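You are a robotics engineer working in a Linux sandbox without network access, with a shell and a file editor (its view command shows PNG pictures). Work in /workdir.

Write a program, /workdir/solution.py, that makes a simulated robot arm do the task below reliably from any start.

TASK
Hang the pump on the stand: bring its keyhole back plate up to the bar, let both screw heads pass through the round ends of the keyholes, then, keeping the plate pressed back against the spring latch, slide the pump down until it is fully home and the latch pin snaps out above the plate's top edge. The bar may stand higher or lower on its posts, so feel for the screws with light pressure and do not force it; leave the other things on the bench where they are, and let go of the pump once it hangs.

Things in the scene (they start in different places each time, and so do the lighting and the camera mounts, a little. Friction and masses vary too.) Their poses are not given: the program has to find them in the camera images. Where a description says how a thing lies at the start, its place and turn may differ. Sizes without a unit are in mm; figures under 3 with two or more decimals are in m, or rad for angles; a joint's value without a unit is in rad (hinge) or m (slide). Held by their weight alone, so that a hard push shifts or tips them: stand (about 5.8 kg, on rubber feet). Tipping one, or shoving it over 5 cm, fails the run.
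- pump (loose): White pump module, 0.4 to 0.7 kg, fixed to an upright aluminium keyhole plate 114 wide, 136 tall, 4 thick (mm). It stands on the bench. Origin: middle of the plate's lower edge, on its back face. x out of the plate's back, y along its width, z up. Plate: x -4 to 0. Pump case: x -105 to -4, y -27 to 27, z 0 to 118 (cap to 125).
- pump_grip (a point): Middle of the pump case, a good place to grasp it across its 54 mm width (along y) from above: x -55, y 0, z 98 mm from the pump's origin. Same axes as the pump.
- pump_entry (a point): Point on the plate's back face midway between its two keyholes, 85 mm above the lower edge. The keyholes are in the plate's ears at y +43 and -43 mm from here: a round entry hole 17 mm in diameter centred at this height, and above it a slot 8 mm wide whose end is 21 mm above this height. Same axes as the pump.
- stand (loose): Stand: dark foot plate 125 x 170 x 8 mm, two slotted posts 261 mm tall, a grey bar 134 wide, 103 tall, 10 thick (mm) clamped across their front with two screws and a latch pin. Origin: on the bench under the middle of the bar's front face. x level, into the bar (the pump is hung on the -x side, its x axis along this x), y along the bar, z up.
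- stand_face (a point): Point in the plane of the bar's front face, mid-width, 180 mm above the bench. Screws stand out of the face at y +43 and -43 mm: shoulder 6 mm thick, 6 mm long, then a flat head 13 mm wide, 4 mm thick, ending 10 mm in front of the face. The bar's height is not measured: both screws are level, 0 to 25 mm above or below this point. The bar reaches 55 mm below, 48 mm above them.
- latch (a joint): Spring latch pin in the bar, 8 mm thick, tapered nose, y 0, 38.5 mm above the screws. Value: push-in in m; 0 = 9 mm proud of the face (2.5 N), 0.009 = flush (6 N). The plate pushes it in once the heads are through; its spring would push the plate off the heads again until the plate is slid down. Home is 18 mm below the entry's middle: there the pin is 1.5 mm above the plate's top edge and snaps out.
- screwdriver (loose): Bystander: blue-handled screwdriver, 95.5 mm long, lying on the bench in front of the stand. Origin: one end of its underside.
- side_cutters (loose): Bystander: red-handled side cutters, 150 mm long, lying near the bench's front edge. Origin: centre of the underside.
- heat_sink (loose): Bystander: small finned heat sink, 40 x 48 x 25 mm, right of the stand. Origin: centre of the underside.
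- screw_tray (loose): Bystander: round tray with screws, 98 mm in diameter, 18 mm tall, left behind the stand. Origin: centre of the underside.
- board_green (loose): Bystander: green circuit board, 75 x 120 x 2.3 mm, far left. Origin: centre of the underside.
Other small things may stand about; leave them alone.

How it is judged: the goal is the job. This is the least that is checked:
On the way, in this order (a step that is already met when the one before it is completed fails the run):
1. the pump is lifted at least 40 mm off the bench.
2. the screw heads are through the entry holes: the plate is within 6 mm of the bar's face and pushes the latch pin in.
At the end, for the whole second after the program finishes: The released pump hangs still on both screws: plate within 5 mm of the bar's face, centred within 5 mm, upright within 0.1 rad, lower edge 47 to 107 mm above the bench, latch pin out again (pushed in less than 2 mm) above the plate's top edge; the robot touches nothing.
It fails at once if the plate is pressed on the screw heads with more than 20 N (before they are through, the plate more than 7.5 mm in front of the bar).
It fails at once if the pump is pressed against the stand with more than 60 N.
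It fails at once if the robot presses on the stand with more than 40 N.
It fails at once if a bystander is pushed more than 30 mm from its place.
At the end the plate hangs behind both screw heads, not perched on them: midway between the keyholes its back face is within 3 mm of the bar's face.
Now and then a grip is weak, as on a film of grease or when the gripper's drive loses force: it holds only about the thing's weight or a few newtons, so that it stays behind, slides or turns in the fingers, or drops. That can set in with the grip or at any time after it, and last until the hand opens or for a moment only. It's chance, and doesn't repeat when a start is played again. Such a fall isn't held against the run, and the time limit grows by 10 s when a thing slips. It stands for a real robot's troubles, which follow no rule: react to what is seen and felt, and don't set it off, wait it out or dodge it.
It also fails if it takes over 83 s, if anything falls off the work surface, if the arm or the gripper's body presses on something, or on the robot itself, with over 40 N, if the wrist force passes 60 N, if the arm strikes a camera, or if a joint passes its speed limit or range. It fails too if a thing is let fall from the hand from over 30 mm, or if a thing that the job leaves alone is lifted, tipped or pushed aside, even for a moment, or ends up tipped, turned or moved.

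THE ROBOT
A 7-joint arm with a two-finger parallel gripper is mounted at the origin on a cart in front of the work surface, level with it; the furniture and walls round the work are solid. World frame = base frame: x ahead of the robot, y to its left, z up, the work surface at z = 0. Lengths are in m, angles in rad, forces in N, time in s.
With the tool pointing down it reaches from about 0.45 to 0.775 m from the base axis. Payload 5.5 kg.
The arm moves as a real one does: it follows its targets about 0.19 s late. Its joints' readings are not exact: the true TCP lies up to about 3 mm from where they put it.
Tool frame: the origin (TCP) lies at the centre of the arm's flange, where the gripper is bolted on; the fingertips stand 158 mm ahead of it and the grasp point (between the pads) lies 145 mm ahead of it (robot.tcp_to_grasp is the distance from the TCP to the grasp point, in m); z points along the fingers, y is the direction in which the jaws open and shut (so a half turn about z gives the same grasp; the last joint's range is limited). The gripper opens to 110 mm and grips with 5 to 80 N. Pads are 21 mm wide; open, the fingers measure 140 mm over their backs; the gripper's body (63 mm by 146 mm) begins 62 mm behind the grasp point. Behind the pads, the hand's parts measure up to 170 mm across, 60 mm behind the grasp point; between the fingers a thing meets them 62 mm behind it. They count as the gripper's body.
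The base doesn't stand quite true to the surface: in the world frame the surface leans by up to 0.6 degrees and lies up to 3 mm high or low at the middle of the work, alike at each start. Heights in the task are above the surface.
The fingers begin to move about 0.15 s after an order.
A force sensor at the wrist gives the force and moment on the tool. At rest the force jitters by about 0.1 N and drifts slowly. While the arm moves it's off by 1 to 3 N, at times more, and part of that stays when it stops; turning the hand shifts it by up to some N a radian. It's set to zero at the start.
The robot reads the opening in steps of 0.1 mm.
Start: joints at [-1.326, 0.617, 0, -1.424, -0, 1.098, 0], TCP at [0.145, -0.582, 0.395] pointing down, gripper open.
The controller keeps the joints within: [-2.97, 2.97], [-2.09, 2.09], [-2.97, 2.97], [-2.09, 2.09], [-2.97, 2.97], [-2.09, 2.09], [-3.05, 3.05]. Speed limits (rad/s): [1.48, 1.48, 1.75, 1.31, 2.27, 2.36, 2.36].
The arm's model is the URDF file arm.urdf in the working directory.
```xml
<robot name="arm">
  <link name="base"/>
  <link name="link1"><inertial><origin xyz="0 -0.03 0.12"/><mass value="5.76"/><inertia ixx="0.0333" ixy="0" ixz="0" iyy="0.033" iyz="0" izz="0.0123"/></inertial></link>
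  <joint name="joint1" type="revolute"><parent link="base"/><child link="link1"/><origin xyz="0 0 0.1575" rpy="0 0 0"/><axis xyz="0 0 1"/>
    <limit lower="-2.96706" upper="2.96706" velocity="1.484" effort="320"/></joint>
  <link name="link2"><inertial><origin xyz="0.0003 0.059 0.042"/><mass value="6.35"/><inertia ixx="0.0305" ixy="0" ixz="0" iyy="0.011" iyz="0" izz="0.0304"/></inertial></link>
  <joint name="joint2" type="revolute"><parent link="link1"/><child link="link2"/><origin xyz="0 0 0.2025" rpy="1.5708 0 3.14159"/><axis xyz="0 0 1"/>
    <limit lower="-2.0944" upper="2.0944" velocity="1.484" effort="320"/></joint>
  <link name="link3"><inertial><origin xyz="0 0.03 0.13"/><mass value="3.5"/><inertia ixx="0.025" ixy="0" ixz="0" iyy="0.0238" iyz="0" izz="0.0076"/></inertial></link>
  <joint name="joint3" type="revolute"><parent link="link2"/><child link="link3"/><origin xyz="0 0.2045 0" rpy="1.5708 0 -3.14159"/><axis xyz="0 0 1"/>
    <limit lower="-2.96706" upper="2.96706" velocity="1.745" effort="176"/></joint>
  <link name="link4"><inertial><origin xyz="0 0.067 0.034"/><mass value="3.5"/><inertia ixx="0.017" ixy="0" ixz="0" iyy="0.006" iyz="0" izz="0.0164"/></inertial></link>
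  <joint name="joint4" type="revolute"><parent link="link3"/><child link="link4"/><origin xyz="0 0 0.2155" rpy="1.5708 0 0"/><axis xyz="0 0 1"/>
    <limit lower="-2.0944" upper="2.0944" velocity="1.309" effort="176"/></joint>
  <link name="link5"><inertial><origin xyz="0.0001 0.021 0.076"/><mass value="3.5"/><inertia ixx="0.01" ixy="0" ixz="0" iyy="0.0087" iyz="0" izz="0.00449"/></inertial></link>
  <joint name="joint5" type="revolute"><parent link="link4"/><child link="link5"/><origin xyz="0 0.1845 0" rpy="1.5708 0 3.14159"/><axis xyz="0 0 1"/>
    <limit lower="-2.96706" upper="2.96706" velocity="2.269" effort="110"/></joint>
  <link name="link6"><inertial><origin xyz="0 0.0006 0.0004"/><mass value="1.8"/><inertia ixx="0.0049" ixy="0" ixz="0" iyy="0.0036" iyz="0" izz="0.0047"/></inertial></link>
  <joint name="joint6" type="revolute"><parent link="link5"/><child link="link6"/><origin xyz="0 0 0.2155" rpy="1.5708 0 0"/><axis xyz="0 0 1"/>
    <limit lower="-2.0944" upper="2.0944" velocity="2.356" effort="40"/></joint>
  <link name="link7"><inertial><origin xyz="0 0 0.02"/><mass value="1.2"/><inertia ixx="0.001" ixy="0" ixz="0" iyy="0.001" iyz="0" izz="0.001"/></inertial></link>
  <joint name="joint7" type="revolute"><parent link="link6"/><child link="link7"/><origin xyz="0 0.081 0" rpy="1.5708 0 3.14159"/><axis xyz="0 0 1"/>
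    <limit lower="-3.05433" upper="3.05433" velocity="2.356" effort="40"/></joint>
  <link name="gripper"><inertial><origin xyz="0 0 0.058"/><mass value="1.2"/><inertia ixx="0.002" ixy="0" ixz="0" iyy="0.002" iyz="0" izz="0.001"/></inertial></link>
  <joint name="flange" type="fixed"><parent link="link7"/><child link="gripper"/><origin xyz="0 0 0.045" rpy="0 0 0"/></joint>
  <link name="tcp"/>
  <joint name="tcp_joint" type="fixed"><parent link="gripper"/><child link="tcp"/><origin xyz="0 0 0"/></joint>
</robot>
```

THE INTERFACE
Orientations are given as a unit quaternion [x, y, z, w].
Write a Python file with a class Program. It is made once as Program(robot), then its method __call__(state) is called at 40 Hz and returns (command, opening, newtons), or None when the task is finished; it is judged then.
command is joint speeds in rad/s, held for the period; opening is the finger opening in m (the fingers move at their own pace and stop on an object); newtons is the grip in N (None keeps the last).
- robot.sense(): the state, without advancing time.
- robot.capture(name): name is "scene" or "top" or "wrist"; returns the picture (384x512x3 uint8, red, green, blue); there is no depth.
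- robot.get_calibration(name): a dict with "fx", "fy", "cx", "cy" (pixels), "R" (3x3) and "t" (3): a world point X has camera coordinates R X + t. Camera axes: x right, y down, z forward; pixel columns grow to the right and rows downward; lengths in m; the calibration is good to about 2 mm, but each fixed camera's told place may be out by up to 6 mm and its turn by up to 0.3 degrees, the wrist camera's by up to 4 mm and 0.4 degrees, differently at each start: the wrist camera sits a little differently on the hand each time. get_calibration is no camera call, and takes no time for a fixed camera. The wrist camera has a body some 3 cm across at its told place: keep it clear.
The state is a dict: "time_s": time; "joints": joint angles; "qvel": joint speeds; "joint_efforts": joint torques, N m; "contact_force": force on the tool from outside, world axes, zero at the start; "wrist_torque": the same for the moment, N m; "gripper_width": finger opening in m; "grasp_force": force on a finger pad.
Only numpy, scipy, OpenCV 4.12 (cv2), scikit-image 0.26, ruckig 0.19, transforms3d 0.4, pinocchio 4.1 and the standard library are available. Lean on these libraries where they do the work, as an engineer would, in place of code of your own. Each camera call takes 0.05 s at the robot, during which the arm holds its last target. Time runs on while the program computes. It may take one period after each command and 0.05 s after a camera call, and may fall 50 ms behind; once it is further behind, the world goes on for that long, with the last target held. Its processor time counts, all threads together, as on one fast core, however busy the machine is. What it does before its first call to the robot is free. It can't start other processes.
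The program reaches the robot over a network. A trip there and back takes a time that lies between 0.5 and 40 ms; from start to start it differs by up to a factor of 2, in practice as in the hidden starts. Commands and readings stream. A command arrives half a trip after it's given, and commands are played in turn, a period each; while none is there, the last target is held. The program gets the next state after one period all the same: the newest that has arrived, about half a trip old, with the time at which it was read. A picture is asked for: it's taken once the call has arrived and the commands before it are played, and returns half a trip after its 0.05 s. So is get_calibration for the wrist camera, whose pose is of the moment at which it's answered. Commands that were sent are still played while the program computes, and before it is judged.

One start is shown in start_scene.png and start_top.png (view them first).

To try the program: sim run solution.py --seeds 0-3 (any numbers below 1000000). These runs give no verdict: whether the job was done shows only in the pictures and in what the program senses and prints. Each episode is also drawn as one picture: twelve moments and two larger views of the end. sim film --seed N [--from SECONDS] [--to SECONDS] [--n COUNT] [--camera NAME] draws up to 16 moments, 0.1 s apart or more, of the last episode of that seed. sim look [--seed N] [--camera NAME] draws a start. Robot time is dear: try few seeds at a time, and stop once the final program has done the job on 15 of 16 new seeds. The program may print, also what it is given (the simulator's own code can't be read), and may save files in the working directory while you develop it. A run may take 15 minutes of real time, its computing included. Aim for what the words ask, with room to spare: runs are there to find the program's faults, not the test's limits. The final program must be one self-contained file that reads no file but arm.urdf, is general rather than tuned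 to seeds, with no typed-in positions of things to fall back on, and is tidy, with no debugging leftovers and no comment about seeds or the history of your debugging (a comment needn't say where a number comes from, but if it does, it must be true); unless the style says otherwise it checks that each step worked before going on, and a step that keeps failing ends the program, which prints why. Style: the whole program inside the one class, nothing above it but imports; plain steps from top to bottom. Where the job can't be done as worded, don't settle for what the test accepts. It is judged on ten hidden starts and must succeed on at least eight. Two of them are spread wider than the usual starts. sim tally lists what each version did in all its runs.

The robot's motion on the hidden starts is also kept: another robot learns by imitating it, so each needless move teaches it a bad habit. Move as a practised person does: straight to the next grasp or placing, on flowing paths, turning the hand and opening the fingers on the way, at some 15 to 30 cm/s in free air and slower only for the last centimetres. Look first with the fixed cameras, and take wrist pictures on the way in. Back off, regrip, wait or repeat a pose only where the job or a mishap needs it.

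View /workdir/start_scene.png

View /workdir/start_top.png

```bash
cd /workdir; ls -la; sim --help; sim run --help; sim look --help; sim film --help; nproc; python -V
```

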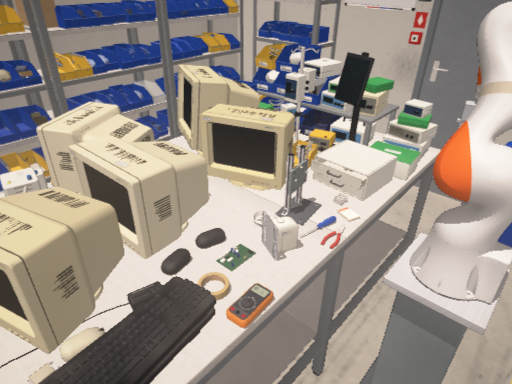

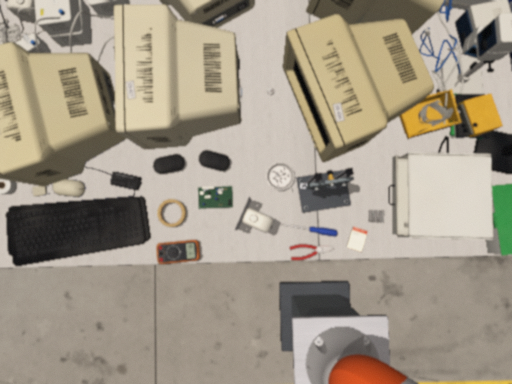

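```text
total 588
drwxr-xr-x  3 agent agent   4096 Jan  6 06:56 .
drwxr-xr-x 23 root  root    4096 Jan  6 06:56 ..
-rw-r--r--  1 agent agent   3282 Jan  1  1970 arm.urdf
drwxr-xr-x  2 agent agent   4096 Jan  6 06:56 pics
-rw-r--r--  1 agent agent 293385 Jan  1  1970 start_scene.png
-rw-r--r--  1 agent agent 287822 Jan  1  1970 start_top.png
usage: sim [-h] {run,look,film,tally} ...

positional arguments:
  {run,look,film,tally}

options:
  -h, --help            show this help message and exit
usage: sim run [-h] [--seeds SEEDS] [--film] program

positional arguments:
  program

options:
  -h, --help     show this help message and exit
  --seeds SEEDS
  --film
usage: sim look [-h] [--seed SEED] [--camera CAMERA]

options:
  -h, --help       show this help message and exit
  --seed SEED
  --camera CAMERA
usage: sim film [-h] [--seed SEED] [--from START] [--to STOP] [--n N]
                [--camera CAMERA]

options:
  -h, --help       show this help message and exit
  --seed SEED
  --from START
  --to STOP
  --n N
  --camera CAMERA
4
Python 3.13.15
```

```bash
cd /workdir; for s in 0 1 2 3 4 5; do for c in top scene; do sim look --seed $s --camera $c; done; done; sim look --seed 0 --camera wrist; ls pics; sim tally
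```

```text
picture: /workdir/pics/look_1.png
picture: /workdir/pics/look_2.png
picture: /workdir/pics/look_3.png
picture: /workdir/pics/look_4.png
picture: /workdir/pics/look_5.png
picture: /workdir/pics/look_6.png
picture: /workdir/pics/look_7.png
picture: /workdir/pics/look_8.png
picture: /workdir/pics/look_9.png
picture: /workdir/pics/look_10.png
picture: /workdir/pics/look_11.png
picture: /workdir/pics/look_12.png
picture: /workdir/pics/look_13.png
look_1.png
look_10.png
look_11.png
look_12.png
look_13.png
look_2.png
look_3.png
look_4.png
look_5.png
look_6.png
look_7.png
look_8.png
look_9.png
no runs yet
```

```bash
cd /workdir; mkdir -p dev; cat > dev/m.py <<'E'
import cv2,numpy as np
ims=[cv2.imread(f'pics/look_{i}.png') for i in range(1,14)]
print([i.shape for i in ims])
t=[cv2.resize(ims[i][130:280,180:400],None,fx=3,fy=3,interpolation=cv2.INTER_CUBIC) for i in range(0,12,2)]
cv2.imwrite('dev/a.png',np.vstack([np.hstack(t[:2]),np.hstack(t[2:4]),np.hstack(t[4:])]))
t=[cv2.resize(ims[i][130:280,180:400],None,fx=3,fy=3,interpolation=cv2.INTER_CUBIC) for i in range(1,12,2)]
cv2.imwrite('dev/b.png',np.vstack([np.hstack(t[:2]),np.hstack(t[2:4]),np.hstack(t[4:])]))
E
python dev/m.py
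```

View /workdir/dev/a.png

View /workdir/dev/b.png

View /workdir/pics/look_13.png

```text
[(384, 512, 3), (384, 512, 3), (384, 512, 3), (384, 512, 3), (384, 512, 3), (384, 512, 3), (384, 512, 3), (384, 512, 3), (384, 512, 3), (384, 512, 3), (384, 512, 3), (384, 512, 3), (384, 512, 3)]
```

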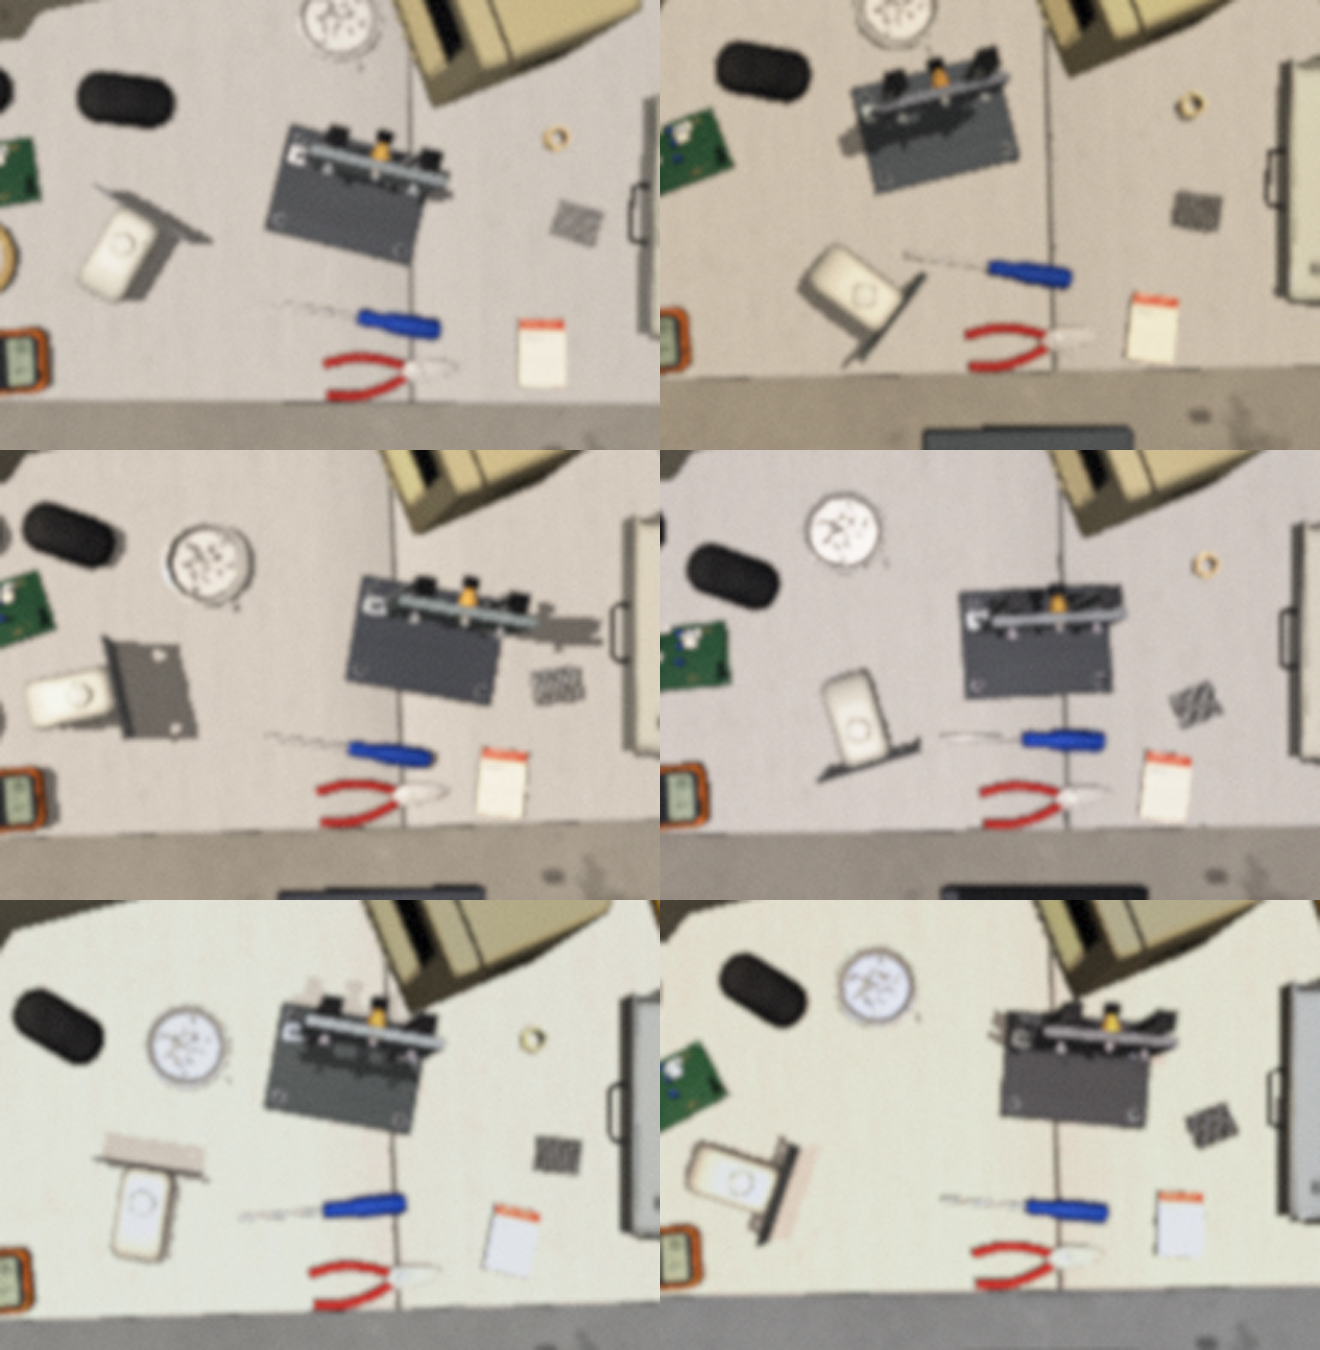

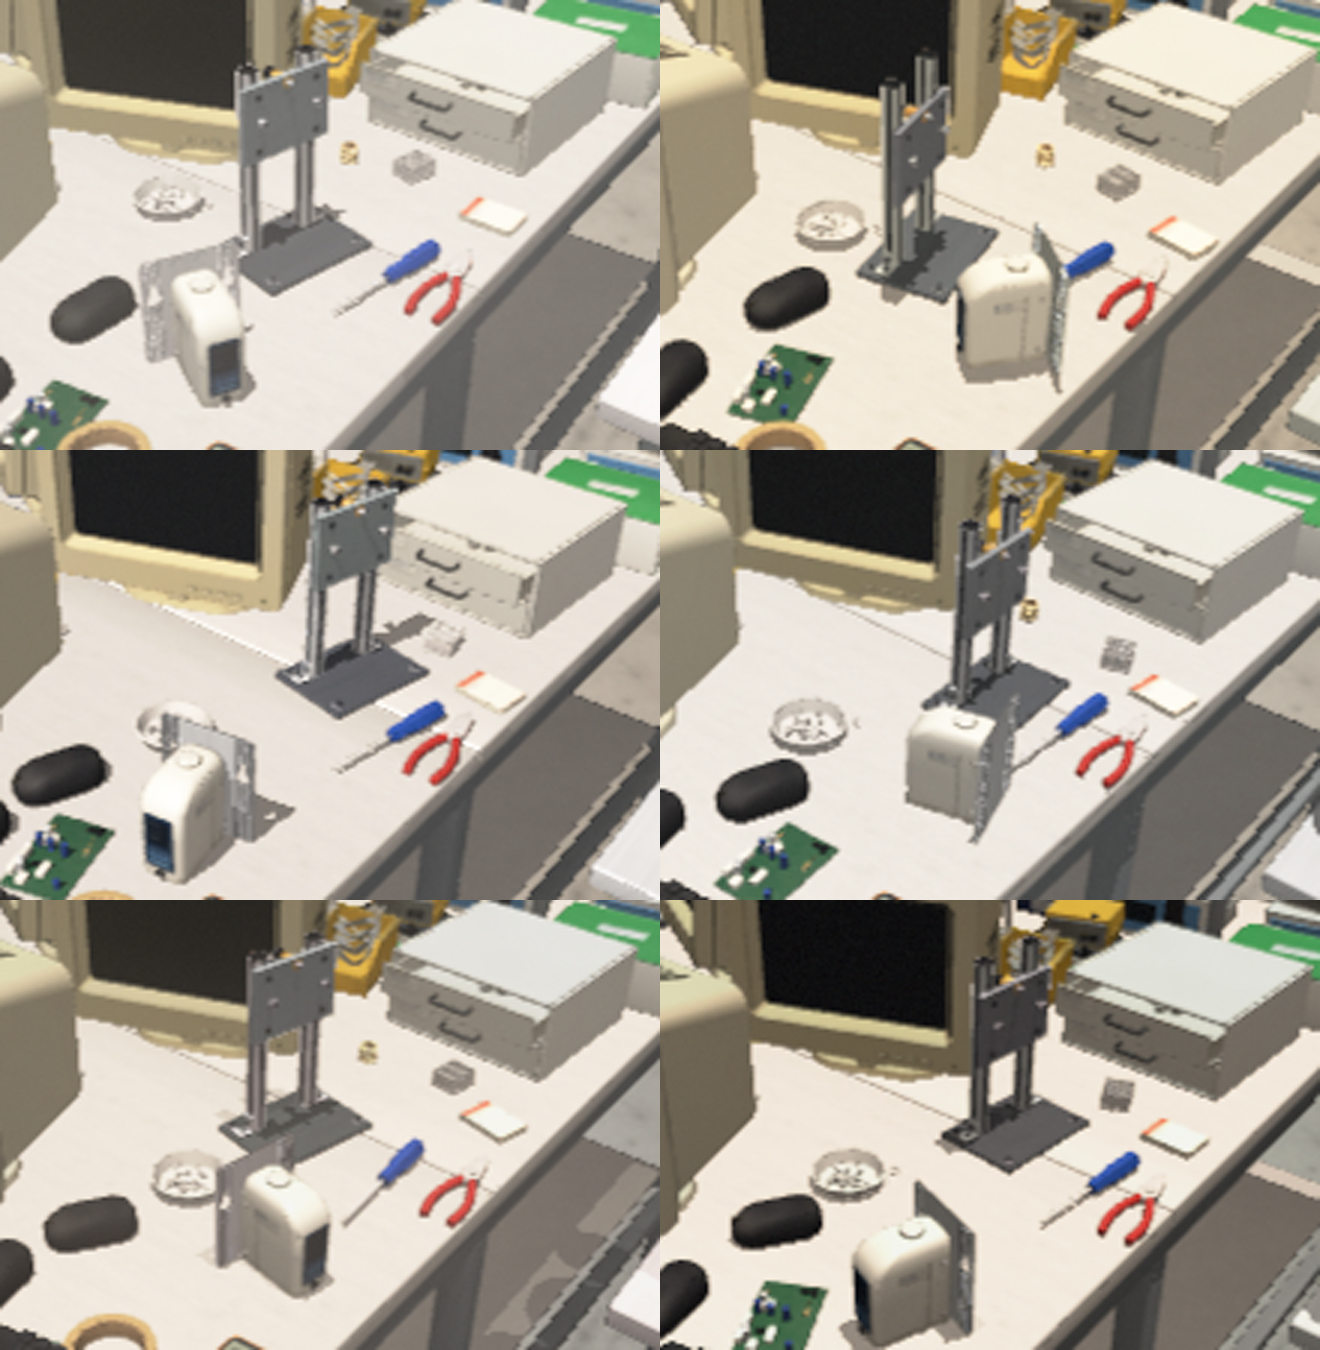

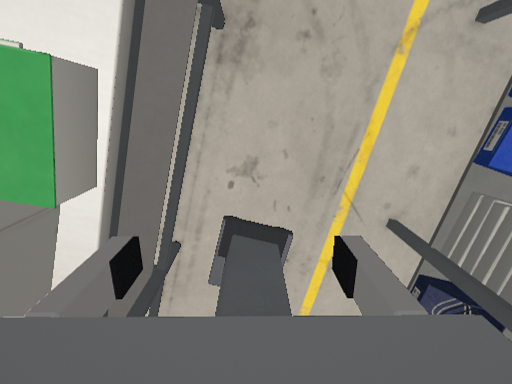

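```bash
cd /workdir; cat > dev/probe0.py <<'E'
import numpy as np, pickle, time, os
import pinocchio as pin
class Program:
    def __init__(s, robot):
        s.r=robot
        np.set_printoptions(precision=4,suppress=True)
        m=pin.buildModelFromUrdf('arm.urdf'); d=m.createData()
        st=robot.sense(); print(st, [a for a in dir(robot) if a[0]!='_'], os.getcwd())
        pin.framesForwardKinematics(m,d,np.array(st['joints'])); T=d.oMf[m.getFrameId('tcp')].homogeneous; print(T)
        o={}
        for n in ['top','scene','wrist']:
            c=robot.get_calibration(n); o[n]=(robot.capture(n),c)
            R=np.array(c['R']);t=np.array(c['t']); print(n,c['fx'],c['fy'],c['cx'],c['cy'],-R.T@t,'\n',R, robot.sense()['time_s'])
        C=np.eye(4);C[:3,:3]=R.T;C[:3,3]=-R.T@t; print(np.linalg.inv(T)@C)
        k=len([f for f in os.listdir('dev') if f.startswith('s_')])
        pickle.dump(o,open(f'dev/s_{k}.pkl','wb'))
    def __call__(s,st): return None
E
sim run dev/probe0.py --seeds 0-1; ls dev
```

```text
seed 0: ran (1.57 s)
  peaks (forces smoothed over 0.04 s; joint_speed as a share of its limit): {'wrist_N': 0.03, 'joint_speed': 0.0}
  printed:
    {'time_s': 0.0, 'joints': array([-1.326 ,  0.6173,  0.    , -1.4244,  0.    ,  1.0982,  0.    ]), 'qvel': array([-0.0014, -0.0004, -0.0007,  0.0005,  0.0006,  0.0021,  0.0003]), 'joint_efforts': array([ -0.2476, -60.3724,  -0.6156,  24.7103,  -0.6471,  -0.0009,
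             0.013 ]), 'contact_force': array([0., 0., 0.]), 'wrist_torque': array([-0.0019, -0.0012, -0.0029]), 'grasp_force': 0.0, 'gripper_width': 0.11045200000000001} ['MotionError', 'capture', 'get_calibration', 'sense', 'tcp_to_grasp'] /workdir
    [[-0.2423  0.9702  0.0004  0.1454]
     [ 0.9702  0.2423 -0.0016 -0.5819]
     [-0.0017  0.     -1.      0.395 ]
     [ 0.      0.      0.      1.    ]]
    top 431.32459546247594 431.32459546247594 252.7098946567237 185.02323486096475 [0.4795 0.2786 1.4659] 
     [[ 0.0027 -1.      0.0003]
     [-0.9962 -0.0027 -0.0874]
     [ 0.0874 -0.0001 -0.9962]] 0.0667
    scene 367.88356381186543 367.88356381186543 258.0065925612316 192.30939043710984 [-0.1113  1.0771  0.8222] 
     [[-0.7875 -0.6158 -0.0264]
     [-0.3105  0.4333 -0.8461]
     [ 0.5324 -0.6581 -0.5324]] 0.1417
    wrist 266.37250068467546 266.37250068467546 253.6606788888701 193.01775100023215 [ 0.1522 -0.6581  0.3742] 
     [[-0.9704 -0.2415 -0.0014]
     [-0.2316  0.929   0.2887]
     [-0.0684  0.2805 -0.9574]] 0.2583
    [[ 0.0009  0.9569  0.2903 -0.0756]
     [-1.      0.0005  0.0016 -0.0118]
     [ 0.0014 -0.2903  0.9569  0.0209]
     [ 0.      0.      0.      1.    ]]
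seed 1: ran (1.61 s)
  peaks (forces smoothed over 0.04 s; joint_speed as a share of its limit): {'wrist_N': 0.03, 'joint_speed': 0.0}
  printed:
    {'time_s': 0.0, 'joints': array([-1.326 ,  0.6173,  0.    , -1.4244,  0.    ,  1.0983, -0.    ]), 'qvel': array([-0.0012,  0.    ,  0.0015,  0.0015,  0.0008,  0.0012,  0.0006]), 'joint_efforts': array([ -0.2457, -60.3584,  -0.6089,  24.727 ,  -0.6347,   0.0045,
             0.0127]), 'contact_force': array([0., 0., 0.]), 'wrist_torque': array([ 0.0028, -0.0065,  0.0019]), 'grasp_force': 0.0, 'gripper_width': 0.11045200000000001} ['MotionError', 'capture', 'get_calibration', 'sense', 'tcp_to_grasp'] /workdir
    [[-0.2424  0.9702  0.0004  0.1454]
     [ 0.9702  0.2424 -0.0015 -0.5819]
     [-0.0016  0.     -1.      0.395 ]
     [ 0.      0.      0.      1.    ]]
    top 431.32459546247594 431.32459546247594 252.7098946567237 185.02323486096475 [0.4792 0.2679 1.4614] 
     [[-0.0193 -0.9998  0.004 ]
     [-0.9978  0.019  -0.063 ]
     [ 0.0629 -0.0052 -0.998 ]] 0.075
    scene 367.88356381186543 367.88356381186543 258.0065925612316 192.30939043710984 [-0.0952  1.0955  0.8249] 
     [[-0.7623 -0.6472 -0.0085]
     [-0.3397  0.4113 -0.8458]
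     [ 0.5509 -0.6419 -0.5334]] 0.1667
    wrist 266.37250068467546 266.37250068467546 253.6606788888701 193.01775100023215 [ 0.1522 -0.6581  0.3742] 
     [[-0.9704 -0.2415 -0.0014]
     [-0.2316  0.929   0.2887]
     [-0.0684  0.2805 -0.9574]] 0.2917
    [[ 0.0009  0.957   0.2902 -0.0756]
     [-1.      0.0005  0.0016 -0.0118]
     [ 0.0014 -0.2902  0.957   0.0209]
     [ 0.      0.      0.      1.    ]]
2 run
a.png
b.png
m.py
probe0.py
s_0.pkl
s_1.pkl
```

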